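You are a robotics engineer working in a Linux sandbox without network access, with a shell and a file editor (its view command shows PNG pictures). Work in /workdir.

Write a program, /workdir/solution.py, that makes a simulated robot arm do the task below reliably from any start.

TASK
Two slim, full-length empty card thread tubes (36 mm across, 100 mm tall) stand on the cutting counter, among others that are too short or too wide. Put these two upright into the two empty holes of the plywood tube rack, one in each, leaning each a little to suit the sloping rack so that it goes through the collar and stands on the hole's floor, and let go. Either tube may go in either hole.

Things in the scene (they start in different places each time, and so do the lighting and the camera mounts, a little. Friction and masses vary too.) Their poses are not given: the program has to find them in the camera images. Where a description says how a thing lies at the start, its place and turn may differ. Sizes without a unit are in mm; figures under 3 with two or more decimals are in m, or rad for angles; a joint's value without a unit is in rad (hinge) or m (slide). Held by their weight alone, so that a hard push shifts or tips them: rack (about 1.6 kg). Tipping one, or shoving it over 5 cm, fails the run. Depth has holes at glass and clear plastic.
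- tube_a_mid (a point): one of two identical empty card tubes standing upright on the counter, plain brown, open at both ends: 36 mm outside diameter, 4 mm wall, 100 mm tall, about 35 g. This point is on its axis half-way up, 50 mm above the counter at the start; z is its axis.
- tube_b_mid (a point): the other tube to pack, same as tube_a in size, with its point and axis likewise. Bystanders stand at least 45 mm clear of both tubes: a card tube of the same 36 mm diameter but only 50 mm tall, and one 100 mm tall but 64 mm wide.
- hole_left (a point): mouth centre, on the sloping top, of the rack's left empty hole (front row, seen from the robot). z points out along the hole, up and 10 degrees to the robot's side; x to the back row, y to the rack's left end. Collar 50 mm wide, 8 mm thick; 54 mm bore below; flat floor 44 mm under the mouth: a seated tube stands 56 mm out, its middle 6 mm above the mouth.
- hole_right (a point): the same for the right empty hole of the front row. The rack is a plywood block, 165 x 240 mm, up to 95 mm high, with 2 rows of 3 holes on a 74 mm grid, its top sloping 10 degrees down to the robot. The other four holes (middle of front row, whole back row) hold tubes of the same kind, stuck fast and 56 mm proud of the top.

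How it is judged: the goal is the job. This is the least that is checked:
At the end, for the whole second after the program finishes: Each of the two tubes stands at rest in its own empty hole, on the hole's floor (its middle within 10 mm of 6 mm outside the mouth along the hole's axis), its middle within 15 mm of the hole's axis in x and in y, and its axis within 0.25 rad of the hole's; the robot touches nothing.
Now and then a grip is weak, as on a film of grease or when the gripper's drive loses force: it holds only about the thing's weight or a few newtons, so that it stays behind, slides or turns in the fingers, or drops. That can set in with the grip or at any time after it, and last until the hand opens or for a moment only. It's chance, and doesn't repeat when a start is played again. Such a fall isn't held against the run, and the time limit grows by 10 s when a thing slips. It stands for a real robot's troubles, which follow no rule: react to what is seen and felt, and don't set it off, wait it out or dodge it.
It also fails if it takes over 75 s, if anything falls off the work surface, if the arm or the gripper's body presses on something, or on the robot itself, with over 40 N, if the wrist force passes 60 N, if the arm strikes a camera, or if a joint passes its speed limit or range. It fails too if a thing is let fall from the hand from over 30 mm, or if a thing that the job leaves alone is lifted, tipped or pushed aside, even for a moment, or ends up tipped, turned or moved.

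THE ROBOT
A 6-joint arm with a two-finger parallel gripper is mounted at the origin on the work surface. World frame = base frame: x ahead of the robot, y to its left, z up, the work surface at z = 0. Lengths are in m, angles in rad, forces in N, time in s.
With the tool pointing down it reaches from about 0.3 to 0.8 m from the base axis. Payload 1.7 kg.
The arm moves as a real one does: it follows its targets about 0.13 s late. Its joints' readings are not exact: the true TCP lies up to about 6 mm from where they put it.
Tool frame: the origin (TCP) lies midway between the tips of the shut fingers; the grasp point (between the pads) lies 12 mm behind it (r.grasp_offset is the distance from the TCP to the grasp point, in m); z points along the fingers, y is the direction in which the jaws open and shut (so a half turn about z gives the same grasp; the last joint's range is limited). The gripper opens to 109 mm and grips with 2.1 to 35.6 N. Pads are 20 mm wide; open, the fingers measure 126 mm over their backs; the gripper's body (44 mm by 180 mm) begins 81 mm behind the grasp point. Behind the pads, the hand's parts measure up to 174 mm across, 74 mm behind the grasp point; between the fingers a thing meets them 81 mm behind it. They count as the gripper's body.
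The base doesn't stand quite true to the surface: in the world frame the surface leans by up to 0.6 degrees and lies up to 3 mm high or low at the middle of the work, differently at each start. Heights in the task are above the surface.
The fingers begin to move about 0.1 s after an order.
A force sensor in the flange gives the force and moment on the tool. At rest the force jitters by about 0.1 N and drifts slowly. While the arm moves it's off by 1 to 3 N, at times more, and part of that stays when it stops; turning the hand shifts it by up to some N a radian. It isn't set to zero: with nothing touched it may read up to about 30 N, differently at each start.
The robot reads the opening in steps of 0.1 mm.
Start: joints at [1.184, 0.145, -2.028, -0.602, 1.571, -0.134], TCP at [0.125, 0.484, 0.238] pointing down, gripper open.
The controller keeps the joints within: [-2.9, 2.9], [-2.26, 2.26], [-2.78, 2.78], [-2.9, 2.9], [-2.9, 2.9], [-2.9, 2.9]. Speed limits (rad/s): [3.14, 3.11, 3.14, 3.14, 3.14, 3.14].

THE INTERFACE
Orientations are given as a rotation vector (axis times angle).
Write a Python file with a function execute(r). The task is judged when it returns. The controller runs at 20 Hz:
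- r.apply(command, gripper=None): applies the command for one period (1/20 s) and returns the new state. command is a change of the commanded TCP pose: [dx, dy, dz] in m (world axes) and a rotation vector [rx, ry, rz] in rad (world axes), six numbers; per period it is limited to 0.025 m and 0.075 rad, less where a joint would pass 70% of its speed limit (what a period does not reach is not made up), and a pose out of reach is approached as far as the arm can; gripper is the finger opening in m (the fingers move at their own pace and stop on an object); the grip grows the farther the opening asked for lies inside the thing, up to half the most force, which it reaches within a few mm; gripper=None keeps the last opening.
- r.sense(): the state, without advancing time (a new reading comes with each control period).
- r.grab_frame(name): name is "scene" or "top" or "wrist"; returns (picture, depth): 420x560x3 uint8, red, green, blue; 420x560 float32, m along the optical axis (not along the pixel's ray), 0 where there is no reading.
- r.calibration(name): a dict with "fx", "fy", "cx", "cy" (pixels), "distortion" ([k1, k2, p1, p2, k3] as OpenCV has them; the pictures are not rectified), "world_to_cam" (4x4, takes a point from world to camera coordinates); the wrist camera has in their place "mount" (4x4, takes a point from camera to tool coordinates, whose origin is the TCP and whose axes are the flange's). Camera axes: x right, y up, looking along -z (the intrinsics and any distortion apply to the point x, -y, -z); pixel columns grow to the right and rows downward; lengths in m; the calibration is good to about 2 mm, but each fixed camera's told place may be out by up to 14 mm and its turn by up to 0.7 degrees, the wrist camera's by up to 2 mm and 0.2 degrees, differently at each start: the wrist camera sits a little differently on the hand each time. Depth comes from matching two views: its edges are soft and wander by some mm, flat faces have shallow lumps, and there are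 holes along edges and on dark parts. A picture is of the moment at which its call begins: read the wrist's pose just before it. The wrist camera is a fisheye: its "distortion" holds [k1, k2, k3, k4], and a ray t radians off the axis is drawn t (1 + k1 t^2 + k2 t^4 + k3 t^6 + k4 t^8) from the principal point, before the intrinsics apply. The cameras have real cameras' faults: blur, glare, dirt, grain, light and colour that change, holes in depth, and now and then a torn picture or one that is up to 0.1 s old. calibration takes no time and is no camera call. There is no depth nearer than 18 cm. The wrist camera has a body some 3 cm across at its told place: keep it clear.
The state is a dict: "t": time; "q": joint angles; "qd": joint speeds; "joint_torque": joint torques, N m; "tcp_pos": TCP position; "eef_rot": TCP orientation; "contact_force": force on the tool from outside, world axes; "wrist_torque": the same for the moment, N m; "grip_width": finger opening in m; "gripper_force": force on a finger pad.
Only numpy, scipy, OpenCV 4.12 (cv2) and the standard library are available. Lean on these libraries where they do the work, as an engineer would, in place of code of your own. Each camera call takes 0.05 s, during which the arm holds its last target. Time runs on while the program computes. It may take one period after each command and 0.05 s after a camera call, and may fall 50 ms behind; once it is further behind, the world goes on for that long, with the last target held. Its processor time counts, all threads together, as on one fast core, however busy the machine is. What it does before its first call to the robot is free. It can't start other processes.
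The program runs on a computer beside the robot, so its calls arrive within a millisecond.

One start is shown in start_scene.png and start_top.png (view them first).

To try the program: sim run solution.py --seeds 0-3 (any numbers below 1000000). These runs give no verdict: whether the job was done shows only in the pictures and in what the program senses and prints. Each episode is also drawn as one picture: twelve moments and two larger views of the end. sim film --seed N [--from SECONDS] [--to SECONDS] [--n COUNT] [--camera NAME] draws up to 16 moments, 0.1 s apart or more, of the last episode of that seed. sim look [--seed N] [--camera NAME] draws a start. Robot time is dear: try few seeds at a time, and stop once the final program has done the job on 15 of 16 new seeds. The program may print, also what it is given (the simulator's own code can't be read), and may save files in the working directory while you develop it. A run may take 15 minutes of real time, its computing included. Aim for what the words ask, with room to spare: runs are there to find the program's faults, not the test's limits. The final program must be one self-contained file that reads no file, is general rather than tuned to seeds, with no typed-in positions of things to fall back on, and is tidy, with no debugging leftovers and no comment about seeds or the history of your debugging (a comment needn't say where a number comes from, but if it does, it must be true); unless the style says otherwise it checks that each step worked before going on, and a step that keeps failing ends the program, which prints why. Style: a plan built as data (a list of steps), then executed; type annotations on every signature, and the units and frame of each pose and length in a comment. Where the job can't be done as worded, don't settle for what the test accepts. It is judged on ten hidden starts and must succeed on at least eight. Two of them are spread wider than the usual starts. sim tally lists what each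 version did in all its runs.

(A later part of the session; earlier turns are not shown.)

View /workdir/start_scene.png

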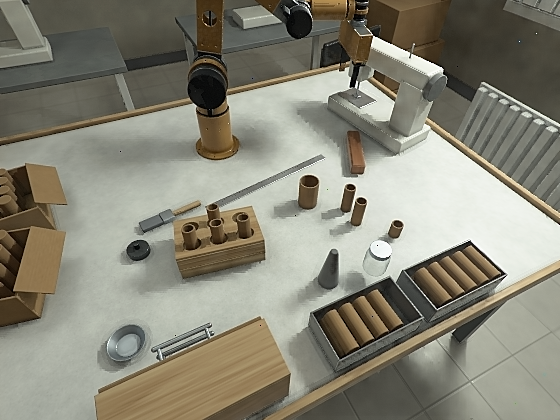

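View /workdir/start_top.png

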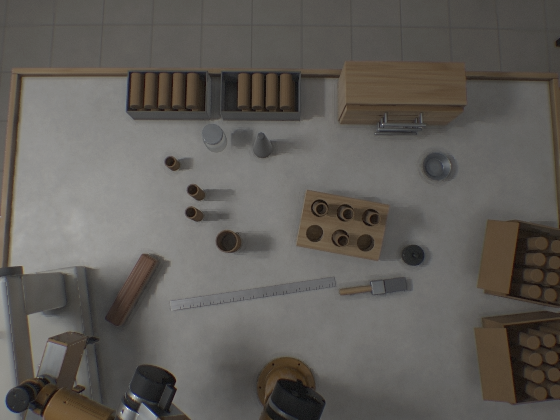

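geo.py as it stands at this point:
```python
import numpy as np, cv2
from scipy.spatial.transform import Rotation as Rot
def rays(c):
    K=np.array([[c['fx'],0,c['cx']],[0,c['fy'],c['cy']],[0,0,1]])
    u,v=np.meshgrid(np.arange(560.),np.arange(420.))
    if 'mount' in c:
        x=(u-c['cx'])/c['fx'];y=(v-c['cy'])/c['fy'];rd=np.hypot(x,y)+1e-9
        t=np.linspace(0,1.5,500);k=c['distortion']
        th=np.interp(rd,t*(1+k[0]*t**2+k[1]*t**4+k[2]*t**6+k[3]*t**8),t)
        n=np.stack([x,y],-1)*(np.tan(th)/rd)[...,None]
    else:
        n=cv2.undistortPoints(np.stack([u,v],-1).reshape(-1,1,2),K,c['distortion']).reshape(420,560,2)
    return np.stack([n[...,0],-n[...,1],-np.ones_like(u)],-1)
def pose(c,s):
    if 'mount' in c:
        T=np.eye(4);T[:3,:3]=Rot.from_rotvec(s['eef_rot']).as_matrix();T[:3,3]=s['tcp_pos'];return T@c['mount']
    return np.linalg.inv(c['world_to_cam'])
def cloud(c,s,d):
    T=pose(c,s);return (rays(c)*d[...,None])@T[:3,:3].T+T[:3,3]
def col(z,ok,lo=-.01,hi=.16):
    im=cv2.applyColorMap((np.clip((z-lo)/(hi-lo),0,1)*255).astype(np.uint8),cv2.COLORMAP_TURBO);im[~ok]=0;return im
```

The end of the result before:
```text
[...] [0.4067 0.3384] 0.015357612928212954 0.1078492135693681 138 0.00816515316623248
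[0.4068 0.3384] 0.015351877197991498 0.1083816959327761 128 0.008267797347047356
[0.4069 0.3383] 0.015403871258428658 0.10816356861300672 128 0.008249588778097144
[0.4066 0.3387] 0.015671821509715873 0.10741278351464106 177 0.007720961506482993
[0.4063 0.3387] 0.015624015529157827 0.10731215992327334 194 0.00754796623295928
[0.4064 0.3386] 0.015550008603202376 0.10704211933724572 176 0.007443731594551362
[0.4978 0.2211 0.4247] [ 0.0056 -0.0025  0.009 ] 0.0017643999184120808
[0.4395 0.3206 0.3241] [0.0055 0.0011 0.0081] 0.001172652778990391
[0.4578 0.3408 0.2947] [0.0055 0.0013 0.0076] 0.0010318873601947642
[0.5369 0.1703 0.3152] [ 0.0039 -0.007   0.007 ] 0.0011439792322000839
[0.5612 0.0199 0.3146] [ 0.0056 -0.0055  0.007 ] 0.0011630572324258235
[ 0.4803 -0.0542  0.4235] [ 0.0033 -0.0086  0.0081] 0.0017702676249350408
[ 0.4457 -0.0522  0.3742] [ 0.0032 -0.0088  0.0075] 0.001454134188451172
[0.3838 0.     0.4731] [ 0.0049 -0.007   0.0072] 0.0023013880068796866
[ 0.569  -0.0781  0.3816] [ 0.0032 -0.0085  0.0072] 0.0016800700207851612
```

```bash
cd /workdir; cat > solution.py <<'E'
"""Stand the two slim, full-length card tubes in the two empty holes of the sloping rack.

Units: m, rad, s, N. Frames:
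  world  the base frame as the joint readings give it: x ahead, y left, z up.
  tool   origin at the TCP, z along the fingers, y across the jaws, x towards the wrist camera.
  rack   origin in the middle of the sloping top, z along the holes, x to the back row, y left.
A Pose is a 4x4 matrix that takes points from the named frame (tool, if none is named) to the world.
"""
from dataclasses import dataclass, field
from itertools import product
from typing import Any, Callable, Optional

import cv2
import numpy as np
from scipy import ndimage
from scipy.optimize import least_squares
from scipy.spatial import cKDTree
from scipy.spatial.transform import Rotation

Array = np.ndarray
Pose = np.ndarray
X, Y, Z = np.eye(3)

# Tubes (m).
TUBE_RADIUS, TUBE_BORE, TUBE_LENGTH = 0.018, 0.014, 0.100
# Rack (m and rad, rack frame); RACK_HEIGHT is that of its origin above the counter.
RACK_HALF = np.array([0.0835, 0.120])
RACK_HEIGHT, RACK_SLOPE = 0.0805, np.radians(10)
HOLE_RADIUS, HOLE_DEPTH = 0.025, 0.044
ALL_HOLES = np.array(list(product((-0.037, 0.037), (-0.074, 0.0, 0.074))))
EMPTY_HOLES = {"right": np.array([-0.037, -0.074, 0.0]), "left": np.array([-0.037, 0.074, 0.0])}
# Arm: link lengths (m) fitted to joint and TCP readings, joint ranges (rad), control period (s).
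SHOULDER, UPPER_ARM, FOREARM, SIDE_OFFSET, WRIST, HAND = 0.2706, 0.3608, 0.2908, 0.0668, 0.2038, 0.2244
JOINT_RANGE = np.array([2.9, 2.26, 2.78, 2.9, 2.9, 2.9])
PERIOD = 0.05
# Speeds: TCP (m/s), tool and joint turning (rad/s).
FREE_SPEED, CARRY_SPEED, NEAR_SPEED, ENTRY_SPEED, TOUCH_SPEED = 0.35, 0.25, 0.12, 0.04, 0.012
TURN_SPEED, JOINT_SPEED = 1.2, 1.6
# Finger openings round a tube, and the least opening that a held tube can give (m).
OPEN_WIDE, OPEN_NARROW, HELD_WIDTH = 0.060, 0.048, 0.030
# Changes of the wrist force that mean a touch while inserting, and a knock elsewhere (N).
TOUCH_FORCE, KNOCK_FORCE = 4.0, 15.0
# Room wanted round the robot, and the least accepted (m).
GOOD_ROOM, LEAST_ROOM = 0.020, 0.001
# Map of the arm's reach: corner (m, world x and y), cell size (m), number of cells.
MAP_CORNER, MAP_CELL, MAP_SHAPE = np.array([0.0, -0.72]), 0.004, (224, 360)
# Failures of one step that end the program.
MAX_FAILURES = 4


class StepFailed(Exception):
    """A step's check did not pass."""


class TubeLost(StepFailed):
    """The tube is no longer between the fingers."""


# ---------------------------------------------------------------- geometry

def turn(axis: Array, angle: float) -> Array:
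    """Rotation matrix for `angle` (rad) about a unit axis."""
    return cv2.Rodrigues(axis * float(angle))[0]


def unit(vector: Array) -> Array:
    return vector / (np.linalg.norm(vector, axis=-1, keepdims=True) + 1e-12)


def make_pose(rotation: Array, position: Array) -> Pose:
    """Pose from a rotation matrix and a position (m, world)."""
    pose = np.eye(4)
    pose[:3, :3], pose[:3, 3] = rotation, position
    return pose


def shifted(pose: Pose, offset: Array) -> Pose:
    """The pose moved by `offset` (m, world)."""
    return make_pose(pose[:3, :3], pose[:3, 3] + offset)


def to_world(pose: Pose, points: Array) -> Array:
    """Points (m) from the pose's frame to the world."""
    return points @ pose[:3, :3].T + pose[:3, 3]


def to_local(pose: Pose, points: Array) -> Array:
    """Points (m) from the world to the pose's frame."""
    return (points - pose[:3, 3]) @ pose[:3, :3]


def pose_change(start: Pose, end: Pose) -> Array:
    """Shift (m) and rotation vector (rad) from one pose to another, world axes."""
    spin = Rotation.from_matrix(end[:3, :3] @ start[:3, :3].T).as_rotvec()
    return np.r_[end[:3, 3] - start[:3, 3], spin]


def swing(start: Array, end: Array) -> Array:
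    """The smallest rotation that takes one unit vector to another."""
    normal = np.cross(start, end)
    return turn(unit(normal), np.arctan2(np.linalg.norm(normal), start @ end))


def pointing_down(yaw: float) -> Array:
    """Tool rotation with the fingers down and tool x at `yaw` (rad) from world x."""
    return turn(Z, yaw) @ turn(X, np.pi)


def bearing(point: Array) -> float:
    """Angle (rad) of a world point or direction about world z."""
    return float(np.arctan2(point[1], point[0]))


def box_distance(points: Array, centre: Any, half: Any) -> Array:
    """Signed distance (m) to a box aligned with the points' frame."""
    excess = np.abs(points - centre) - half
    return np.linalg.norm(np.maximum(excess, 0), axis=-1) + np.minimum(excess.max(axis=-1), 0)


def segment_distance(points: Array, start: Array, end: Array) -> Array:
    """Distance (m) to a line segment given in the points' frame."""
    span = end - start
    share = np.clip((points - start) @ span / (span @ span + 1e-12), 0, 1)
    return np.linalg.norm(points - start - share[:, None] * span, axis=1)


def thin_out(points: Array, cell: float) -> Array:
    """One point for each cube of side `cell` (m)."""
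    keys = np.floor(points / cell).astype(np.int64) @ np.array([1, 1 << 16, 1 << 32])
    return points[np.unique(keys, return_index=True)[1]]


@dataclass
class Tube:
    middle: Array  # m, world frame unless stated otherwise
    axis: Array  # unit vector from the foot to the head, same frame

    def at(self, along: float) -> Array:
        """The point on the axis `along` (m) from the middle towards the head."""
        return self.middle + along * self.axis

    def foot(self) -> Array:
        return self.at(-TUBE_LENGTH / 2)

    def head(self) -> Array:
        return self.at(TUBE_LENGTH / 2)

    def seen_from(self, pose: Pose) -> "Tube":
        """This world-frame tube in the pose's frame."""
        return Tube(to_local(pose, self.middle), self.axis @ pose[:3, :3])

    def covers(self, points: Array, margin: float) -> Array:
        """Which points lie within `margin` (m) of the tube's envelope."""
        along = (points - self.middle) @ self.axis
        radius = np.linalg.norm(points - self.middle - along[:, None] * self.axis, axis=1)
        return (radius < TUBE_RADIUS + margin) & (np.abs(along) < TUBE_LENGTH / 2 + margin)


# ---------------------------------------------------------------- arm model

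def forward(q: Array) -> tuple[Pose, list[Array]]:
    """Tool pose, and the elbow, forearm end and two wrist points (m, world), for joints q (rad)."""
    base = turn(Z, q[0])
    elbow = SHOULDER * Z + base @ turn(Y, q[1]) @ Z * UPPER_ARM
    forearm_end = elbow + base @ turn(Y, q[1] - q[2]) @ Z * FOREARM
    wrist_start = forearm_end + base @ Y * SIDE_OFFSET
    wrist = base @ turn(Y, q[1] - q[2] + q[3])
    wrist_end = wrist_start + wrist @ Z * WRIST
    tool = wrist @ turn(Z, q[4] - np.pi / 2) @ np.array([Z, -Y, X]) @ turn(Z, q[5])
    return make_pose(tool, wrist_end + tool @ Z * HAND), [elbow, forearm_end, wrist_start, wrist_end]


def inverse(pose: Pose, margin: float = 0.02) -> Optional[Array]:
    """Elbow-up joints (rad) for a tool pose; None unless they stay `margin` (rad) within range."""
    wrist_end = pose[:3, 3] - HAND * pose[:3, 2]
    reach = np.hypot(*wrist_end[:2])
    if reach < 2 * SIDE_OFFSET:
        return None
    q1 = bearing(wrist_end) - np.arcsin(SIDE_OFFSET / reach)
    base = turn(Z, q1)
    tool = base.T @ pose[:3, :3]
    pitch = np.arctan2(-tool[2, 2], tool[0, 2])
    wrist = np.array([np.sin(pitch), 0, np.cos(pitch)])
    out, _, up = wrist_end @ base - WRIST * wrist - SHOULDER * Z
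    cosine = (out**2 + up**2 - UPPER_ARM**2 - FOREARM**2) / (2 * UPPER_ARM * FOREARM)
    if not -1 < cosine < np.cos(4 * margin):
        return None
    bend = np.arccos(cosine)
    q2 = np.arctan2(out, up) - np.arctan2(FOREARM * np.sin(bend), UPPER_ARM + FOREARM * cosine)
    q = np.array([q1, q2, -bend, pitch - q2 - bend, np.arccos(np.clip(-tool[1, 2], -1, 1)),
                  np.arctan2(-wrist @ tool[:, 1], wrist @ tool[:, 0])])
    return q if np.all(np.abs(q) < JOINT_RANGE - margin) and q[4] > 0.25 else None


def robot_distance(points: Array, q: Array, opening: float) -> Array:
    """Distance (m) from world points to the hand, its camera and the lower arm; opening in m."""
    pose, (elbow, forearm_end, wrist_start, wrist_end) = forward(q)
    local = to_local(pose, points)
    local[:, 1] = np.abs(local[:, 1])
    jaw = opening / 2
    boxes = [  # centre and half size (m, tool frame): pad, finger, slide, body, camera
        ((0, jaw + 0.0045, -0.014), (0.010, 0.0045, 0.014)),
        ((0, jaw + 0.010, -0.057), (0.011, 0.010, 0.029)),
        ((0, jaw + 0.010, -0.088), (0.020, 0.023, 0.006)),
        ((0, 0, -0.137), (0.022, 0.090, 0.045)),
        ((0.060, 0, -0.165), (0.040, 0.020, 0.020))]
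    links = [(elbow, forearm_end), (forearm_end, wrist_start), (wrist_start, wrist_end)]
    link_radius = 0.055  # m
    return np.min([box_distance(local, *box) for box in boxes]
                  + [segment_distance(points, *link) - link_radius for link in links], axis=0)


class Arm:
    """Smooth, guarded motion. `target` is the tool pose that the controller has been sent."""

    def __init__(self, robot: Any) -> None:
        self.robot = robot
        self.target = self.pose()
        self.holding = False

    def pose(self) -> Pose:
        state = self.robot.sense()
        return make_pose(Rotation.from_rotvec(state["eef_rot"]).as_matrix(), state["tcp_pos"])

    def force(self) -> Array:
        """Wrist force (N, world axes), not zeroed."""
        return np.array(self.robot.sense()["contact_force"])

    def send(self, pose: Pose, opening: Optional[float] = None) -> None:
        """Command a tool pose, and a finger opening (m), for one period."""
        state = self.robot.apply(pose_change(self.target, pose), opening)
        self.target = pose
        if self.holding and state["grip_width"] < HELD_WIDTH:
            self.holding = False
            raise TubeLost("the tube slipped out of the fingers")

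    def rest(self, seconds: float = 0.25) -> None:
        for _ in range(round(seconds / PERIOD)):
            self.send(self.target)

    def set_fingers(self, opening: float) -> float:
        """Ask for an opening (m), wait until the fingers stop and return the opening reached."""
        widths: list[float] = []
        while len(widths) < 6 or (np.ptp(widths[-3:]) > 0.0004 and len(widths) < 40):
            self.send(self.target, opening)
            widths.append(self.robot.sense()["grip_width"])
        return widths[-1]

    def trajectory(self, legs: list[tuple[Pose, float]]) -> list[Pose]:
        """One tool pose a period along straight legs (end pose, speed in m/s), corners rounded."""
        last, joints, times = self.target, [inverse(self.target, 0.0)], [0.0]
        for end, speed in legs:
            start, q_start, q_end = last, joints[-1], inverse(end)
            if q_start is None or q_end is None:
                raise StepFailed("the pose is out of reach")
            for share in np.linspace(0, 1, 16)[1:]:
                # Turning as the joints would keeps the last joint within its range.
                q_even = q_start + share * (q_end - q_start)
                position = start[:3, 3] + share * (end[:3, 3] - start[:3, 3])
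                q = inverse(make_pose(forward(q_even)[0][:3, :3], position))
                q = q_even if q is None else q
                pose = forward(q)[0]
                change = pose_change(last, pose)
                times.append(times[-1] + max(np.linalg.norm(change[:3]) / speed,
                                             np.linalg.norm(change[3:]) / TURN_SPEED,
                                             np.abs(q - joints[-1]).max() / JOINT_SPEED, 1e-6))
                joints.append(q)
                last = pose
        window = np.hanning(9)[1:-1]
        clock = np.arange(-2, times[-1] / PERIOD + 4) * PERIOD
        samples = np.column_stack([np.interp(clock, times, joint) for joint in np.transpose(joints)])
        smooth = ndimage.convolve1d(samples, window / window.sum(), axis=0, mode="nearest")
        return [forward(q)[0] for q in smooth]

    def move(self, *legs: tuple[Pose, float]) -> None:
        """Follow the legs (end pose, speed in m/s) and settle; back off from a knock."""
        path, force = self.trajectory(list(legs)), self.force()
        for index, pose in enumerate(path):
            self.send(pose)
            if np.linalg.norm(self.force() - force) > KNOCK_FORCE:
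                for earlier in path[max(index - 10, 0):index][::-1]:
                    self.send(earlier)
                self.rest()
                raise StepFailed("the hand met something on its way")
            force += 0.05 * (self.force() - force)
        self.rest()


# ---------------------------------------------------------------- perception

@dataclass
class View:
    points: Array  # m, world frame, one row for each pixel with depth
    eye: Array  # camera position, m, world frame
    tool: Pose  # tool pose when the picture was taken
    depth: Array  # m along the optical axis, 0 without a reading


class Camera:
    """Turns one camera's depth pictures into world points."""

    def __init__(self, arm: Arm, name: str) -> None:
        self.arm, self.name = arm, name
        self.calibration = c = arm.robot.calibration(name)
        rows, columns = np.indices((420, 560))
        drawn = np.dstack([(columns - c["cx"]) / c["fx"], (rows - c["cy"]) / c["fy"]])
        distortion = np.asarray(c["distortion"], float)
        if "mount" in c:
            flat = cv2.fisheye.undistortPoints(drawn.reshape(-1, 1, 2), np.eye(3), distortion)
        else:
            flat = cv2.undistortPoints(drawn.reshape(-1, 1, 2), np.eye(3), distortion)
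        flat = flat.reshape(drawn.shape)
        self.rays = np.dstack([flat[..., 0], -flat[..., 1], -np.ones(rows.shape)])  # camera frame
        self.usable = np.linalg.norm(drawn, axis=2) < 1.3

    def look(self, frames: int = 3) -> View:
        """The median of a few depth pictures, taken with the arm at rest."""
        tool, c = self.arm.pose(), self.calibration
        stack = np.sort(np.dstack([self.arm.robot.grab_frame(self.name)[1] for _ in range(frames)]))
        count = np.count_nonzero(stack, axis=2)
        depth = np.take_along_axis(stack, (frames - 1 - count // 2)[..., None], axis=2)[..., 0]
        depth[(2 * count < frames) | ~self.usable] = 0
        camera = tool @ c["mount"] if "mount" in c else np.linalg.inv(c["world_to_cam"])
        seen = depth > 0
        return View(to_world(camera, self.rays[seen] * depth[seen, None]), camera[:3, 3], tool, depth)


def height_above(plane: Array, points: Array) -> Array:
    """Height (m) of points above the plane z = a x + b y + c, given as (a, b, c) in their frame."""
    return points[..., 2] - points[..., :2] @ plane[:2] - plane[2]


def fit_plane(points: Array, bands: tuple[float, ...]) -> Array:
    """The main plane near z = 0 of the points' frame, fitted within narrowing bands (m)."""
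    points = points[np.abs(points[:, 2]) < bands[0]]
    if len(points) < 100:
        raise StepFailed("too little depth on a face that should be in view")
    plane = np.array([0, 0, np.median(points[:, 2])])
    for band in bands[1:]:
        near = points[np.abs(height_above(plane, points)) < band]
        plane = np.linalg.lstsq(np.c_[near[:, :2], np.ones(len(near))], near[:, 2], rcond=None)[0]
    return plane


def map_cells(points: Array) -> tuple[Array, Array]:
    """The map cell of each world point, and whether it is on the map."""
    cells = np.round((points[:, :2] - MAP_CORNER) / MAP_CELL).astype(int)
    return cells, np.all((cells >= 0) & (cells < MAP_SHAPE), axis=1)


def fit_counter(view: View) -> Array:
    """The counter's plane (world frame) as this view has it."""
    points = view.points[::7]
    return fit_plane(points[map_cells(points)[1]], (0.05, 0.02, 0.008, 0.005))


def height_map(points: Array, counter: Array) -> Array:
    """Greatest height (m) above the counter in each map cell; -1 where nothing was seen."""
    cells, inside = map_cells(points)
    heights = np.full(MAP_SHAPE, -1.0)
    np.maximum.at(heights, tuple(cells[inside].T), height_above(counter, points[inside]))
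    return heights.astype(np.float32)


def top_face_distance(flat: Array) -> Array:
    """Signed distance (m) from rack-frame (x, y) points to the wood of the rack's top face."""
    to_hole = np.linalg.norm(flat[..., None, :] - ALL_HOLES, axis=-1).min(axis=-1)
    return np.maximum(box_distance(flat, 0, RACK_HALF), HOLE_RADIUS - to_hole)


def rack_rotation(yaw: float, counter: Array) -> Array:
    """World rotation of a rack that stands on the counter at `yaw` (rad)."""
    return swing(Z, unit(np.r_[-counter[:2], 1])) @ turn(Z, yaw) @ turn(Y, -RACK_SLOPE)


def find_rack(view: View, counter: Array, yaws: Array) -> Pose:
    """Rough rack pose: the best match of its shape with the height map over the yaws (rad)."""
    heights = height_map(view.points, counter)
    filled = np.where(heights > -1, heights, ndimage.grey_closing(heights, size=3))
    heights = np.clip(filled, 0, 0.16)
    half = 40  # cells
    grid = (np.dstack(np.indices((2 * half + 1,) * 2)) - half) * MAP_CELL
    matches = []
    for yaw in yaws:
        flat = grid @ turn(Z, yaw)[:2, :2]
        outside = box_distance(flat, 0, RACK_HALF)
        empty = np.any([np.linalg.norm(flat - hole[:2], axis=2) < HOLE_RADIUS
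                        for hole in EMPTY_HOLES.values()], axis=0)
        model = (RACK_HEIGHT + flat[..., 0] * np.tan(RACK_SLOPE) - HOLE_DEPTH * empty) * (outside < 0)
        mask = (top_face_distance(flat) < 0) | empty | (np.abs(outside) < 0.016)
        errors = cv2.matchTemplate(heights, np.float32(model), cv2.TM_SQDIFF, mask=np.float32(mask))
        matches.append((errors.min() / mask.sum(), yaw, np.unravel_index(errors.argmin(), errors.shape)))
    error, yaw, cell = min(matches)
    if error > 0.03**2:
        raise StepFailed("nothing in view has the rack's shape")
    centre = np.r_[MAP_CORNER + (np.array(cell) + half) * MAP_CELL, 0]
    centre[2] = RACK_HEIGHT - height_above(counter, centre)
    return make_pose(rack_rotation(yaw, counter), centre)


def refine_rack(view: View, rack: Pose, counter: Array) -> Pose:
    """Rack pose that best explains which rays end on its top face and which go past it."""
    points, eye = to_local(rack, view.points), to_local(rack, view.eye)
    points = points[(points[:, 2] < 0.03) & (np.abs(points[:, :2]).max(axis=1) < 0.3)]
    sample = points[::3]
    face = fit_plane(sample[top_face_distance(sample[:, :2]) < -0.006], (0.015, 0.006, 0.003))
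    height, eye_height = height_above(face, points), height_above(face, eye)
    crossings = eye + (points - eye) * (eye_height / (eye_height - height))[:, None]
    near_edge = (np.abs(top_face_distance(crossings[:, :2])) < 0.010) & (height < 0.004)
    side = np.where(height[near_edge] > -0.005, 1.0, -1.0)
    crossings = to_world(rack, crossings[near_edge])
    if min(np.sum(side > 0), np.sum(side < 0)) < 150:
        raise StepFailed("too little of the rack's edges is in view")

    def pose_for(p: Array) -> Pose:
        """p: shift in rack x and y (m), turn (rad), apparent swelling of the edges (m)."""
        rotation = rack_rotation(bearing(rack[:3, 1]) - np.pi / 2 + p[2], counter)
        return make_pose(rotation, to_world(rack, np.r_[p[:2], face[2]]))

    def misfit(p: Array) -> Array:
        distance = top_face_distance(to_local(pose_for(p), crossings)[:, :2]) - p[3]
        return 0.5 + 0.5 * np.tanh(side * distance / 0.002)

    fit = least_squares(misfit, np.zeros(4), x_scale=[0.002, 0.002, 0.02, 0.002], ftol=1e-3, max_nfev=15)
    if np.mean(fit.fun > 0.5) > 0.15:
        raise StepFailed("the rack's edges do not match its shape")
    return pose_for(fit.x)


def standing_candidates(points: Array, counter: Array, rack: Pose) -> list[Array]:
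    """Middles (m, world) of lone, slim things about as tall as a tube, the likeliest first."""
    beside_rack = box_distance(to_local(rack, points)[:, :2], 0, RACK_HALF) > 0.008
    heights = height_map(points[beside_rack], counter)
    radius = np.hypot(*(np.indices((21, 21)) - 10)) * MAP_CELL
    core, ring = np.float32(radius < 0.023), np.float32((radius > 0.027) & (radius < 0.040))
    score = (cv2.filter2D(np.float32(heights > 0.07), -1, core - 1.5 * ring)
             - cv2.filter2D(np.float32(heights > 0.118), -1, 2 * core))
    score = cv2.GaussianBlur(score, (0, 0), 1)
    found = []
    while score.max() > 8 and len(found) < 6:
        row, column = np.unravel_index(score.argmax(), MAP_SHAPE)
        place = np.r_[MAP_CORNER + MAP_CELL * np.array([row, column]), 0]
        found.append(place + Z * (TUBE_LENGTH / 2 - height_above(counter, place)))
        cv2.circle(score, (int(column), int(row)), 11, 0, -1)
    return found


def surface_distance(points: Array, eye: Array, tube: Tube) -> Array:
    """Distance (m) from points to the surfaces of a tube that can be seen from `eye` (one frame)."""
    along = (points - tube.middle) @ tube.axis
    radial = points - tube.middle - along[:, None] * tube.axis
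    radius = np.linalg.norm(radial, axis=1)
    to_eye = eye - tube.middle
    eye_along = to_eye @ tube.axis
    far_side = radial @ (to_eye - eye_along * tube.axis) < radius**2
    wall = np.hypot(radius - np.where(far_side, TUBE_BORE, TUBE_RADIUS),
                    np.maximum(np.abs(along) - TUBE_LENGTH / 2, 0))
    rim = np.hypot(radius - np.clip(radius, TUBE_BORE, TUBE_RADIUS),
                   along - np.copysign(TUBE_LENGTH / 2, eye_along))
    return np.minimum(wall, rim)


def fit_upright(view: View, guess: Tube) -> Optional[Tube]:
    """The tube along the guess's axis whose rim is seen near the guess's head, if there is one."""
    frame = make_pose(swing(Z, guess.axis), guess.head())
    points = to_local(frame, view.points)
    points = points[(np.abs(points[:, :2]).max(axis=1) < 0.06) & (np.abs(points[:, 2] - 0.02) < 0.028)]
    level = points[points[:, 2] < 0.008]
    if len(level) < 30:
        return None
    mid_wall = (TUBE_RADIUS + TUBE_BORE) / 2
    trials = np.array(list(product(np.arange(-0.03, 0.031, 0.003), repeat=2)))
    off_wall = np.linalg.norm(thin_out(level, 0.002)[:, :2] - trials[:, None], axis=2) - mid_wall
    centre = trials[np.argmax(np.sum(np.abs(off_wall) < 0.004, axis=1) - np.sum(off_wall < -0.006, axis=1))]
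    rim = points[np.linalg.norm(points[:, :2] - centre, axis=1) < TUBE_RADIUS + 0.007]
    if len(rim) < 30:
        return None
    top = np.percentile(rim[:, 2], 80)
    rim = rim[rim[:, 2] > top - 0.005, :2]
    fit = least_squares(lambda p: np.linalg.norm(rim - p[:2], axis=1) - p[2], np.r_[centre, mid_wall],
                        loss="soft_l1", f_scale=0.002, x_scale=0.001)
    sectors = np.unique(np.floor(np.arctan2(*(rim - fit.x[:2]).T) / (np.pi / 6)))
    if abs(top) > 0.008 or abs(fit.x[2] - mid_wall) > 0.003 or fit.fun.std() > 0.0035 or len(sectors) < 10:
        return None
    return Tube(to_world(frame, np.r_[fit.x[:2], top - TUBE_LENGTH / 2]), guess.axis)


def fit_fallen(points: Array, eye: Array) -> Optional[Tube]:
    """The tube, in any attitude, that explains most of the world points seen from `eye`, if any."""
    points = thin_out(points, 0.003)
    if len(points) < 60:
        return None
    centre = np.median(points, axis=0)
    longest = np.linalg.svd(points - centre, full_matrices=False)[2][0]
    highest = points[points[:, 2] > np.percentile(points[:, 2], 60)].mean(axis=0)
    guesses = [Tube(centre - 0.014 * unit(eye - centre), longest)]
    for yaw in np.arange(4) * np.pi / 2:
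        axis = turn(Z, yaw) @ turn(Y, 0.4) @ Z
        guesses.append(Tube(highest - axis * TUBE_LENGTH / 2, axis))

    def misfit(p: Array) -> Array:
        """p: the middle, and the way from there to the head (m, world)."""
        return surface_distance(points, eye, Tube(p[:3], unit(p[3:])))

    fits = [least_squares(misfit, np.r_[guess.middle, guess.head() - guess.middle], loss="cauchy",
                          f_scale=0.002, x_scale=0.01, ftol=1e-4, max_nfev=30) for guess in guesses]
    best = min(fits, key=lambda fit: fit.cost)
    tube = Tube(best.x[:3], unit(best.x[3:]) * np.copysign(1, best.x[5]))
    along = (points[best.fun < 0.003] - tube.middle) @ tube.axis
    if len(along) < max(50, 0.5 * len(points)):
        return None
    if tube.axis[2] > 0.6:
        return tube
    low, high = np.percentile(along, [1, 99])
    return Tube(tube.at((low + high) / 2), tube.axis) if high - low > 0.75 * TUBE_LENGTH else None


def fit_held(view: View, held: Tube, pivot: Array, points: Array) -> Optional[Tube]:
    """The held tube (tool frame), allowing for a slide, and a turn about `pivot` (m, tool frame).

    `points` are those of the view (m, world) that may belong to it.
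    """
    points, eye = to_local(view.tool, points), to_local(view.tool, view.eye)
    pivot = held.at((pivot - held.middle) @ held.axis)
    points = points[(np.abs(points[:, 1]) < 0.012) & (np.linalg.norm(points - pivot, axis=1) < 0.125)]
    best_count, best = 15, None
    for angle in sorted(np.arange(-0.9, 0.9, 0.01), key=abs):
        axis = turn(Y, angle) @ held.axis
        front = unit(np.cross(Y, axis))
        front *= np.sign(front @ (eye - pivot))
        below = (pivot - points) @ axis
        off_wall = (points - pivot) @ front - np.sqrt(TUBE_RADIUS**2 - points[:, 1]**2)
        count = np.exp(-(off_wall / 0.002)**2).sum()
        if count > best_count:
            overhang = np.percentile(below[np.abs(off_wall) < 0.003], 97)
            best_count, best = count, Tube(pivot + axis * (TUBE_LENGTH / 2 - overhang), axis)
    return best


# ---------------------------------------------------------------- what the program knows

@dataclass
class Grasp:
    pick: Pose  # tool pose at which the fingers close
    approach: Array  # m, world: from there to where the approach begins
    opening: float  # m, during the approach
    held: Tube  # the gripped tube, tool frame
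    place: Array  # world rotation of the tool over the hole


@dataclass
class Job:
    arm: Arm
    cameras: dict[str, Camera]
    grasp_point: Array  # m, tool frame
    first_views: dict[str, View] = field(default_factory=dict)
    counter: Optional[Array] = None  # plane (a, b, c), world frame
    rack: Optional[Pose] = None  # rack frame to world
    scenery: Optional[Array] = None  # m, world: points on things that stand still
    obstacles: Optional[Array] = None  # m, world: the scenery and the latest close view
    candidates: list[Array] = field(default_factory=list)  # m, world: middles of likely tubes
    tube: Optional[Tube] = None  # the tube being packed, where it was last seen at rest
    grasp: Optional[Grasp] = None
    held: Optional[Tube] = None  # tool frame, as last measured
    seated: dict[str, Tube] = field(default_factory=dict)


def raised_points(job: Job, points: Array) -> Array:
    """A thinned set of the world points that are on the map and stand out from the counter."""
    return thin_out(points[map_cells(points)[1] & (height_above(job.counter, points) > 0.012)], 0.005)


def seated_tube(job: Job, hole: str) -> Tube:
    """Where a tube stands (world frame) when it is centred on the floor of this hole."""
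    middle = EMPTY_HOLES[hole] + Z * (TUBE_LENGTH / 2 - HOLE_DEPTH)
    return Tube(to_world(job.rack, middle), job.rack[:3, 2])


def pose_over_hole(job: Job, hole: str, held: Tube, rotation: Array, height: float) -> Pose:
    """Tool pose near `rotation` with the held tube on the hole's axis, foot `height` (m) above the mouth."""
    rotation = swing(rotation @ held.axis, job.rack[:3, 2]) @ rotation
    return make_pose(rotation, to_world(job.rack, EMPTY_HOLES[hole] + height * Z) - rotation @ held.foot())


def pose_cost(job: Job, poses: list[Pose], opening: float, obstacles: cKDTree) -> float:
    """How cramped the tool poses are at this opening (m): 0 with room to spare, inf if impossible."""
    joints = [inverse(pose, 0.08) for pose in poses]
    if any(q is None for q in joints):
        return np.inf
    room = GOOD_ROOM
    for pose, q in zip(poses, joints):
        links = np.array(forward(q)[1][1:])
        corners = to_world(pose, np.array(  # m, tool frame: the body's and the camera's
            [*product((-0.022, 0.022), (-0.09, 0.09), (-0.092,)), (0.1, 0, -0.145)]))
        centres = [*links, links[1:].mean(axis=0), *corners, to_world(pose, -0.03 * Z)]
        near = np.unique(np.concatenate(obstacles.query_ball_point(centres, 0.095))).astype(int)
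        room = min(room, robot_distance(obstacles.data[near], q, opening).min(initial=room),
                   height_above(job.counter, links).min() - 0.07,
                   height_above(job.counter, corners).min() - 0.01)
        if room < LEAST_ROOM:
            return np.inf
    slack = (JOINT_RANGE - np.abs(joints)).min()  # rad
    return 6 * (1 - room / GOOD_ROOM) ** 2 + 4 * max(0.3 - slack, 0)


def cheapest(options: list[tuple[float, Any]], extra_cost: Callable[[Any], float]) -> tuple[float, Any]:
    """The (cost, option) with the least sum of its listed cost and its extra cost, or (inf, None)."""
    best = (np.inf, None)
    for cost, option in sorted(options, key=lambda entry: entry[0]):
        if cost >= best[0]:
            break
        total = cost + extra_cost(option)
        if total < best[0]:
            best = (total, option)
    return best


def choose_place(job: Job, hole: str, held: Tube, obstacles: cKDTree) -> tuple[float, Optional[Array]]:
    """The cost and the world rotation of the tool that suit putting the held tube in this hole."""
    upright = swing(pointing_down(0) @ held.axis, Z) @ pointing_down(0)
    options = [(0.5 * abs(spin), job.rack[:3, :3] @ turn(Z, spin) @ upright)
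               for spin in np.radians(np.arange(-180, 180, 15))]

    def cramp(rotation: Array) -> float:
        poses = [pose_over_hole(job, hole, held, rotation, height) for height in (-HOLE_DEPTH, 0.02, 0.1)]
        return pose_cost(job, poses, OPEN_NARROW, obstacles)

    return cheapest(options, cramp)


def choose_grasp(job: Job, hole: str) -> Grasp:
    """A grasp near the tube's head that has room and reach both at the tube and at the hole."""
    obstacles = cKDTree(job.obstacles)
    if job.tube.axis[2] > 0.6:
        ends, leans, spins = [job.tube], (10, 0, 20, -10), range(-180, 180, 15)  # degrees
        along = 0.020  # m from the tube's middle to the grasp point
    else:
        ends = [job.tube, Tube(job.tube.middle, -job.tube.axis)]
        leans, spins = (45, -45, 60, -60, 35, 75, -75), (0, 180, 15, -15, 165, -165)
        along = 0.025
    options = []
    for rank, lean in enumerate(np.radians(leans)):
        axis = turn(Y, lean) @ -Z
        held = Tube(job.grasp_point - along * axis, axis)
        place_cost, place = choose_place(job, hole, held, obstacles)
        for tube, spin, opening in product(ends, np.radians(spins), (OPEN_WIDE, OPEN_NARROW)):
            heading = bearing(tube.middle if tube.axis[2] > 0.6 else tube.axis) + spin
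            rotation = swing(Z, tube.axis) @ pointing_down(heading) @ turn(Y, -lean)
            pick = make_pose(rotation, tube.middle - rotation @ held.middle)
            approach = 0.065 * (tube.axis if tube.axis[2] > 0.6 else unit(Z - rotation[2, 1] * rotation[:, 1]))
            effort = np.linalg.norm(pose_change(job.arm.target, pick)[3:])
            cost = place_cost + 0.2 * rank + 0.4 * effort + 1.5 * (opening == OPEN_NARROW)
            options.append((cost, Grasp(pick, approach, opening, held, place)))

    def cramp(grasp: Grasp) -> float:
        poses = [shifted(grasp.pick, share * grasp.approach) for share in (0, 0.5, 1, 2)]
        return pose_cost(job, poses, grasp.opening, obstacles)

    grasp = cheapest(options, cramp)[1]
    if grasp is None:
        raise StepFailed("no grasp of the tube is both within reach and clear of other things")
    return grasp


def travel(job: Job, goal: Pose, *then: tuple[Pose, float]) -> None:
    """Go up, across and down to the goal (a tool pose), above whatever is on the way."""
    start = job.arm.target
    if job.arm.holding:
        speed, width, hang = CARRY_SPEED, 0.05 + abs(job.held.foot()[0]), np.linalg.norm(job.held.foot())
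    else:
        speed, width, hang = FREE_SPEED, 0.07, 0.0  # m/s, m to each side, m below the TCP
    on_way = segment_distance(job.obstacles[:, :2], start[:2, 3], goal[:2, 3]) < width
    level = job.obstacles[on_way, 2].max(initial=0.03) + hang + 0.04  # m, world z of the TCP
    over = [shifted(pose, Z * max(level - pose[2, 3], 0)) for pose in (start, goal)]
    job.arm.move((over[0], 0.7 * speed), (over[1], speed), (goal, 0.7 * speed), *then)


def look_at(job: Job, point: Array, height: float) -> View:
    """A wrist view of a world point, with the TCP at least `height` (m) above the counter."""
    options = []
    for yaw, tilt, extra in product((0, 0.8, -0.8, 1.6, -1.6), (0, 0.25, -0.25, 0.5, -0.5), (0, 0.05, 0.12)):
        heading = bearing(point)
        rotation = turn(Z, heading) @ turn(Y, tilt) @ pointing_down(yaw)
        ahead = np.array([0.055, 0, 0])  # m, tool frame: where the fingers hide nothing
        position = point - rotation @ ahead
        position += rotation[:, 2] * (height + extra - height_above(job.counter, position)) / rotation[2, 2]
        options.append((abs(yaw) + 2 * abs(tilt) + 8 * extra, make_pose(rotation, position)))
    obstacles = cKDTree(job.obstacles)
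    pose = cheapest(options, lambda option: pose_cost(job, [option], OPEN_WIDE, obstacles))[1]
    if pose is None:
        raise StepFailed("the wrist camera cannot be brought over the place")
    travel(job, pose)
    return job.cameras["wrist"].look()


def loose_points(job: Job, points: Array) -> Array:
    """The world points that belong neither to the counter, nor the rack, nor the other scenery."""
    points = points[height_above(job.counter, points) > 0.010]
    local = to_local(job.rack, points)
    points = points[(box_distance(local[:, :2], 0, RACK_HALF) > 0.005) | (local[:, 2] > 0.006)
                    | (local[:, 0] < -RACK_HALF[0] + local[:, 2] * np.tan(RACK_SLOPE) - 0.004)]
    return points[cKDTree(job.scenery).query(points, distance_upper_bound=0.007)[0] > 0.007]


def changed_places(job: Job) -> list[Array]:
    """Where (m, world) the fixed cameras see a low thing that was not there at first, largest first."""
    found = []
    for name, before in job.first_views.items():
        view = job.cameras[name].look()
        seen = view.depth > 0
        points = np.zeros((*seen.shape, 3))
        points[seen] = view.points
        height = height_above(fit_counter(view), points)
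        nearer = seen & (before.depth - view.depth > 0.015)
        robot = ndimage.binary_dilation(nearer & (height > 0.18), iterations=4)
        labels, count = ndimage.label(ndimage.binary_opening(nearer & ~robot & (height > 0.012), np.ones((3, 3))))
        for label in np.flatnonzero(np.bincount(labels.ravel())[1:] > 40) + 1:
            blob = labels == label
            place = np.median(points[blob], axis=0)
            place[2] += np.median(height[blob]) - height_above(job.counter, place)
            packed = any(tube.covers(place[None], 0.02)[0] for tube in job.seated.values())
            if 0.2 < np.hypot(*place[:2]) < 0.9 and not packed:
                found.append((blob.sum(), place))
    return [place for _, place in sorted(found, key=lambda entry: -entry[0])]


def inspect(job: Job, place: Array, may_have_fallen: bool) -> Optional[Tube]:
    """Look closely at a world point; if a slim, full-length tube is there, map what surrounds it."""
    view = look_at(job, place, max(0.19, height_above(job.counter, place) + 0.12))
    standing = place + Z * (TUBE_LENGTH / 2 - height_above(job.counter, place))
    tube = fit_upright(view, Tube(standing, unit(np.r_[-job.counter[:2], 1])))
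    if tube is None and may_have_fallen:
        near = view.points[np.linalg.norm(view.points[:, :2] - place[:2], axis=1) < 0.10]
        tube = fit_fallen(loose_points(job, near), view.eye)
    if tube is not None:
        close = raised_points(job, view.points[np.linalg.norm(view.points - tube.middle, axis=1) < 0.2])
        job.scenery = job.scenery[~tube.covers(job.scenery, 0.013)]
        job.obstacles = np.vstack([job.scenery, close[~tube.covers(close, 0.008)]])
    return tube


def measure_hold(job: Job, view: View) -> float:
    """Update the tube's pose in the hand; return how far its foot has moved there (m)."""
    near = view.points[np.linalg.norm(view.points - view.tool[:3, 3], axis=1) < 0.13]
    held = fit_held(view, job.held, job.grasp_point, loose_points(job, near))
    if held is None:
        return np.inf
    moved = np.linalg.norm(held.foot() - job.held.foot())
    job.held = held
    return float(moved)


def feel_forward(arm: Arm, direction: Array, stages: list[tuple[float, float]]) -> Optional[Pose]:
    """Advance along a world direction by stages (length in m, speed in m/s) until something is felt.

    Returns the tool pose at the touch, with the load taken off again, or None without a touch.
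    """
    steps = [speed * PERIOD for length, speed in stages for _ in range(round(length / speed / PERIOD))]
    forces = [arm.force()]
    for step in steps + [0.0] * 4:
        lead = arm.target[:3, 3] - arm.pose()[:3, 3]
        arm.send(shifted(arm.target, direction * step))
        if (np.median(forces[-20:], axis=0) - arm.force()) @ direction > TOUCH_FORCE:
            touch = arm.pose()
            arm.send(shifted(arm.target, -direction * (3 * step + 0.0005)))
            arm.rest(0.15)
            return touch
        forces.append(arm.force())
    return None


def let_go(job: Job, way_out: Array) -> None:
    """Open the fingers a little and withdraw by `way_out` (m, world)."""
    job.arm.holding = False
    if job.arm.set_fingers(OPEN_NARROW) < OPEN_NARROW - 0.004:
        raise StepFailed("the fingers did not open")
    job.arm.move((shifted(job.arm.target, way_out), NEAR_SPEED))


# ---------------------------------------------------------------- steps

def survey(job: Job) -> None:
    """Find the rack and map the counter with the fixed cameras."""
    job.first_views = {name: job.cameras[name].look(5) for name in ("top", "scene")}
    view = job.first_views["top"]
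    job.counter = fit_counter(view)
    job.rack = find_rack(view, job.counter, np.radians(np.arange(-72, 73, 6)))
    job.rack = refine_rack(view, job.rack, job.counter)
    state = job.arm.robot.sense()
    points = raised_points(job, view.points)
    points = points[(points[:, 2] < 0.35) & (np.hypot(points[:, 0], points[:, 1]) > 0.2)]
    # Depth smears from the robot's outline down the rays, so whole rays near the robot are left out.
    keep = np.ones(len(points), bool)
    for level in np.arange(0.25, 0.7, 0.08):  # m, world z
        on_ray = view.eye + (points - view.eye) * ((level - view.eye[2]) / (points[:, 2:] - view.eye[2]))
        keep &= robot_distance(on_ray, state["q"], state["grip_width"]) > 0.04
    job.obstacles = job.scenery = points[keep]


def measure_rack(job: Job) -> None:
    """Measure the rack with the wrist camera, bring the map into line and list likely tubes."""
    job.arm.send(job.arm.target, OPEN_WIDE)
    view = look_at(job, job.rack[:3, 3], 0.25)
    counter = fit_counter(view)
    rack = refine_rack(view, find_rack(view, counter, np.array([bearing(job.rack[:3, 0])])), counter)
    heights = height_above(job.counter, job.scenery)
    scenery = job.scenery + rack[:3, 3] - job.rack[:3, 3]
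    scenery[:, 2] += heights - height_above(counter, scenery)
    job.rack, job.counter, job.scenery = rack, counter, scenery
    close = view.points[np.linalg.norm(view.points - rack[:3, 3], axis=1) < 0.4]
    job.obstacles = np.vstack([scenery, raised_points(job, close)])
    job.candidates = standing_candidates(job.obstacles, counter, rack)
    if len(job.candidates) < len(EMPTY_HOLES):
        raise StepFailed("fewer than two slim, full-length tubes are in view")


def find_tube(job: Job, hole: str) -> None:
    """Measure the next tube, or find again the one that got away, and choose how to grasp it."""
    if job.arm.holding:
        raise StepFailed("the hand still holds a tube that it could not put down")
    job.arm.send(job.arm.target, OPEN_WIDE)
    tube = None
    if job.tube is None:
        for index, place in enumerate(job.candidates):
            tube = inspect(job, place, may_have_fallen=False)
            if tube is not None:
                job.candidates = job.candidates[index + 1:] + job.candidates[:index]
                break
    else:
        tube = find_again(job)
    if tube is None:
        raise StepFailed("no slim, full-length tube was found")
    job.tube = tube
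    job.grasp = choose_grasp(job, hole)


def find_again(job: Job) -> Optional[Tube]:
    """Search for a tube that got away: where the scene has changed, then where it was last seen."""
    here = job.arm.target[:3, 3]
    look_at(job, here - Z * height_above(job.counter, here), 0.28)
    for place in changed_places(job)[:3] + [job.tube.middle]:
        tube = inspect(job, place, may_have_fallen=True)
        if tube is not None:
            return tube
    return None


def grip(job: Job, hole: str) -> None:
    """Put the fingers round the tube, close them and check the width of what they hold."""
    grasp = job.grasp
    job.arm.send(job.arm.target, grasp.opening)
    travel(job, shifted(grasp.pick, grasp.approach), (grasp.pick, NEAR_SPEED))
    width = job.arm.set_fingers(2 * TUBE_RADIUS - 0.012)
    if abs(width - 2 * TUBE_RADIUS) > 0.004:
        let_go(job, grasp.approach)
        raise StepFailed(f"the fingers closed to {1000 * width:.1f} mm, which is not the tube's width")
    job.arm.holding = True
    planned = Tube(to_world(grasp.pick, grasp.held.middle), grasp.pick[:3, :3] @ grasp.held.axis)
    job.held = Tube(planned.seen_from(job.arm.pose()).middle * (X + Z), grasp.held.axis)


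def lift(job: Job, hole: str) -> None:
    """Raise the tube a little and see that it came along; if it slid, set it down again."""
    job.arm.move((shifted(job.grasp.pick, 0.022 * unit(job.grasp.approach)), NEAR_SPEED))
    moved = measure_hold(job, job.cameras["wrist"].look())
    print("lift moved", moved, job.held.foot(), job.held.axis)


def carry(job: Job, hole: str) -> None:
    """Bring the tube over the hole, leaning as the hole does."""
    high, low = (pose_over_hole(job, hole, job.held, job.grasp.place, height) for height in (0.075, 0.035))
    travel(job, high, (low, NEAR_SPEED))


def align(job: Job, hole: str) -> None:
    """Measure the rack and the held tube in one view and line the tube up just above the mouth."""
    view = job.cameras["wrist"].look()
    old = job.rack
    job.rack = refine_rack(view, job.rack, job.counter)
    moved = measure_hold(job, view)
    print("align", pose_change(old, job.rack), moved, job.held.foot(), job.held.axis)
    goal = pose_over_hole(job, hole, job.held, job.grasp.place, 0.010)
    job.arm.move((shifted(goal, job.arm.target[:3, 3] - view.tool[:3, 3]), NEAR_SPEED))
    print("err", pose_change(goal, job.arm.pose()))


def insert(job: Job, hole: str) -> None:
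    """Lower the tube along the hole's axis until it meets the floor."""
    def depth_at(tool: Pose) -> float:
        """How far (m) the tube's foot is below the mouth."""
        return -to_local(job.rack, to_world(tool, job.held.foot()))[2]

    to_floor = HOLE_DEPTH - depth_at(job.arm.pose())
    touch = feel_forward(job.arm, -job.rack[:3, 2], [(to_floor - 0.005, ENTRY_SPEED), (0.011, TOUCH_SPEED)])
    print("touch", None if touch is None else depth_at(touch))
    if touch is not None and depth_at(touch) < 0.012:
        raise StepFailed("the tube met the collar")


def release(job: Job, hole: str) -> None:
    """Let go of the tube and withdraw along the hole's axis."""
    job.tube = seated_tube(job, hole)
    let_go(job, 0.06 * job.tube.axis)


def check_seat(job: Job, hole: str) -> None:
    """See that the tube's rim is where that of a tube standing on the hole's floor must be."""
    ideal = seated_tube(job, hole)
    view = look_at(job, ideal.head(), 0.20)
    tube = fit_upright(view, ideal)
    if tube is None:
        raise StepFailed("no upright tube is seen in the hole")
    offset = (tube.middle - ideal.middle) @ job.rack[:3, :3]  # m, rack frame
    if np.hypot(*offset[:2]) > 0.011 or abs(offset[2]) > 0.006:
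        raise StepFailed(f"the tube's rim is {np.round(1000 * offset, 1)} mm from its place")
    job.seated[hole], job.tube = tube, None
    on_tube = raised_points(job, view.points[tube.covers(view.points, 0.003)])
    job.scenery, job.obstacles = np.vstack([job.scenery, on_tube]), np.vstack([job.obstacles, on_tube])
    print(f"{hole} hole: tube seated, {np.round(1000 * offset, 1)} mm from centred (rack x, y, z)")


# ---------------------------------------------------------------- plan

@dataclass(frozen=True)
class Step:
    action: Callable[..., None]  # called with the job and `arguments`; raises StepFailed
    arguments: tuple[str, ...]
    resume_at: Callable[..., None]  # the action to go back to when this one fails


def build_plan() -> list[Step]:
    plan = [Step(survey, (), survey), Step(measure_rack, (), measure_rack)]
    for hole in EMPTY_HOLES:
        plan += [Step(find_tube, (hole,), find_tube),
                 Step(grip, (hole,), find_tube),
                 Step(lift, (hole,), find_tube),
                 Step(carry, (hole,), carry),
                 Step(align, (hole,), carry),
                 Step(insert, (hole,), carry),
                 Step(release, (hole,), release),
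                 Step(check_seat, (hole,), find_tube)]
    return plan


def run_plan(plan: list[Step], job: Job) -> None:
    """Do the steps in order, going back after a failure and stopping if a step keeps failing."""
    positions = {(step.action, step.arguments): index for index, step in enumerate(plan)}
    failures = [0] * len(plan)
    index = 0
    while index < len(plan):
        step = plan[index]
        try:
            step.action(job, *step.arguments)
            index += 1
        except StepFailed as failure:
            name = " ".join((step.action.__name__, *step.arguments))
            print(f"{job.arm.robot.sense()['t']:.1f} s: {name} failed: {failure}")
            failures[index] += 1
            if failures[index] >= MAX_FAILURES:
                print(f"Stopping with the job unfinished: {name} failed {MAX_FAILURES} times ({failure}).")
                return
            index = positions[find_tube if isinstance(failure, TubeLost) else step.resume_at, step.arguments]
    print("Both tubes stand in the rack.")


def execute(r: Any) -> None:
    arm = Arm(r)
    cameras = {name: Camera(arm, name) for name in ("top", "scene", "wrist")}
    run_plan(build_plan(), Job(arm, cameras, -r.grasp_offset * Z))
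E
cat > tail.py <<'E'

# ---- dev recorder
import pickle, traceback, copy
np.set_printoptions(precision=4,suppress=True,linewidth=160)
_LOG=dict(states=[],looks=[],steps=[]);_J=[None];_CUR=[None,0];HOOK=None
class _P:
    def __init__(s,r): s.r=r; s.grasp_offset=r.grasp_offset; s.im=None
    def sense(s): return s.r.sense()
    def calibration(s,n): return s.r.calibration(n)
    def apply(s,c,g=None):
        _CUR[1]+=1
        if HOOK: g=HOOK(s,g)
        st=s.r.apply(c,g);_LOG['states'].append((_CUR[0],st));return st
    def grab_frame(s,n):
        f=s.r.grab_frame(n);s.im=f[0];return f
def _snap():
    j=_J[0];return {k:copy.copy(v) if isinstance(v,(list,dict)) else v for k,v in j.__dict__.items() if k not in('arm','cameras','first_views')}
def _plain(v):
    if isinstance(v,(Tube,Grasp,View)): return dict(_t=type(v).__name__,**{k:_plain(x) for k,x in v.__dict__.items()})
    if isinstance(v,dict): return {k:_plain(x) for k,x in v.items()}
    if isinstance(v,(list,tuple)): return [_plain(x) for x in v]
    return v
_look=Camera.look
def _l(self,frames=3):
    v=_look(self,frames);_LOG['looks'].append(dict(step=_CUR[0],name=self.name,view=v,im=self.arm.robot.im,job=_snap(),cal=self.calibration));return v
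Camera.look=_l
def _w(f):
    def g(job,*a):
        _J[0]=job;_CUR[:]=[' '.join((f.__name__,)+a),0];_LOG['steps'].append((_CUR[0],round(job.arm.robot.sense()['t'],1)));return f(job,*a)
    g.__name__=f.__name__;return g
for _n in {s.action.__name__ for s in build_plan()}: globals()[_n]=_w(globals()[_n])
_ex=execute
def execute(r):
    tag='%05d'%(int(abs(r.calibration('top')['world_to_cam'][:3].sum())*1e7)%100000)
    try: _ex(_P(r))
    except Exception: traceback.print_exc();print(traceback.format_exc())
    finally:
        print('tag',tag,'end',round(r.sense()['t'],1),' '.join(f'{n.split()[0][:5]}@{t}' for n,t in _LOG['steps']))
        pickle.dump(_plain(_LOG),open(f'd/{tag}.pkl','wb'))
E
cat > off.py <<'E'
import pickle,glob,os,sys,time
from solution import *
import solution as S
from geo import col
np.set_printoptions(precision=4,suppress=True,linewidth=170)
def un(v):
    if isinstance(v,dict):
        d={k:un(x) for k,x in v.items() if k!='_t'}
        return getattr(S,v['_t'])(**d) if '_t' in v else d
    if isinstance(v,list): return [un(x) for x in v]
    return v
def load(t): return un(pickle.load(open(f'd/{t}.pkl','rb')))
def tags(): return [os.path.basename(f)[:-4] for f in sorted(glob.glob('d/[0-9]*.pkl'),key=os.path.getmtime)]
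def job(l):
    class A: target=l['view'].tool;holding=False
    j=Job(A,{},-0.0115*Z);j.__dict__.update(l['job']);return j
def pic(l,sl=np.s_[130:280,190:370],k=3):
    v=l['view'];z=np.zeros(v.depth.shape);z[v.depth>0]=v.points[:,2]
    return cv2.resize(np.vstack([l['im'][...,::-1][sl],col(z,v.depth>0,hi=.2)[sl]]),None,fx=k,fy=k,interpolation=0)
E
cat > t0.py <<'E'
from off import *
D=pickle.load(open('d/p0.pkl','rb'));L,V,c=pickle.load(open('d/p1.pkl','rb'))
print(max(np.abs(inverse(forward(s['q'])[0],-.05)-s['q']).max() for s in L))
class R:
    s=D['top'][1];i=0;F=None
    def sense(s): return s.s
    def calibration(s,n): return D[n][0]
    def grab_frame(s,n):
        s.i+=1;F=s.F if n=='wrist' else D[n][2];return F[s.i%len(F)]
    def apply(s,c,g=None):
        assert np.linalg.norm(c[:3])<.025 and np.linalg.norm(c[3:])<.075
        return s.s
r=R();a=Arm(r);t=time.process_time()
def T(n):
    global t;print(n,round(time.process_time()-t,2));t=time.process_time()
j=Job(a,{n:Camera(a,n) for n in D},-.0115*Z);T('cam')
survey(j);T('survey');print(j.rack,len(j.scenery))
r.s,r.F=V[5][:2];measure_rack(j);T('rack');print(j.rack,j.candidates)
for i in (0,3,4,5,6,7,8):
    r.s,r.F=V[i][:2]
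    try: print(i,pose_change(j.rack,refine_rack(j.cameras['wrist'].look(),j.rack,j.counter)))
    except StepFailed as e: print(e)
T('ref')
r.s,r.F=V[1][:2];find_tube(j,'right');T('find');print(j.tube,j.grasp)
j.tube=None;r.s,r.F=V[3][:2];find_tube(j,'left');T('find');print(j.tube,j.grasp)
E
OMP_NUM_THREADS=1 python3 t0.py
```

```text
1.7763568394002505e-15
cam 0.11
survey 0.41
[[ 0.9705  0.1797 -0.1607  0.4711]
 [-0.1769  0.9837  0.0319 -0.0449]
 [ 0.1638 -0.0025  0.9865  0.0741]
 [ 0.      0.      0.      1.    ]] 22936
rack 0.11
[[ 0.9707  0.1654 -0.1745  0.4817]
 [-0.1614  0.9862  0.0368 -0.0495]
 [ 0.1782 -0.0076  0.984   0.0882]
 [ 0.      0.      0.      1.    ]] [array([0.408, 0.336, 0.056]), array([0.56  , 0.104 , 0.0584]), array([0.64  , 0.292 , 0.0571]), array([0.852 , 0.452 , 0.0565]), array([0.844 , 0.132 , 0.0591]), array([ 0.848 , -0.004 ,  0.0602])]
0 [ 0.0011  0.0041  0.0001 -0.      0.      0.0015]
3 [ 0.001   0.0015 -0.0012 -0.      0.      0.0024]
4 [ 0.0023  0.0031 -0.0014 -0.      0.      0.0023]
5 [ 0.  0. -0. -0.  0.  0.]
6 [-0.0009  0.0001 -0.0008  0.     -0.     -0.0017]
7 [-0.0007 -0.0003 -0.001   0.     -0.     -0.0053]
8 [ 0.0005 -0.0006 -0.0008 -0.      0.0001  0.009 ]
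ref 0.36
find 0.23
Tube(middle=array([0.4069, 0.3379, 0.0581]), axis=array([-0.0033,  0.0082,  1.    ])) Grasp(pick=array([[ 0.7583,  0.6388, -0.1303,  0.4054],
       [ 0.6276, -0.7694, -0.119 ,  0.3367],
       [-0.1763,  0.0084, -0.9843,  0.0668],
       [ 0.    ,  0.    ,  0.    ,  1.    ]]), approach=array([-0.0002,  0.0005,  0.065 ]), opening=0.06, held=Tube(middle=array([ 0.0035, -0.    ,  0.0082]), axis=array([-0.1736,  0.    , -0.9848])), place=array([[ 0.9862, -0.1654,  0.0033],
       [-0.1653, -0.9862, -0.0082],
       [ 0.0046,  0.0076, -1.    ]]))
find 0.28
Tube(middle=array([0.5596, 0.1067, 0.0571]), axis=array([-0.0033,  0.0082,  1.    ])) Grasp(pick=array([[ 0.3246,  0.9443, -0.0539,  0.5589],
       [ 0.9285, -0.329 , -0.1721,  0.1048],
       [-0.1802,  0.0058, -0.9836,  0.0658],
       [ 0.    ,  0.    ,  0.    ,  1.    ]]), approach=array([-0.0002,  0.0005,  0.065 ]), opening=0.06, held=Tube(middle=array([ 0.0035, -0.    ,  0.0082]), axis=array([-0.1736,  0.    , -0.9848])), place=array([[ 0.9862, -0.1654,  0.0033],
       [-0.1653, -0.9862, -0.0082],
       [ 0.0046,  0.0076, -1.    ]]))
```

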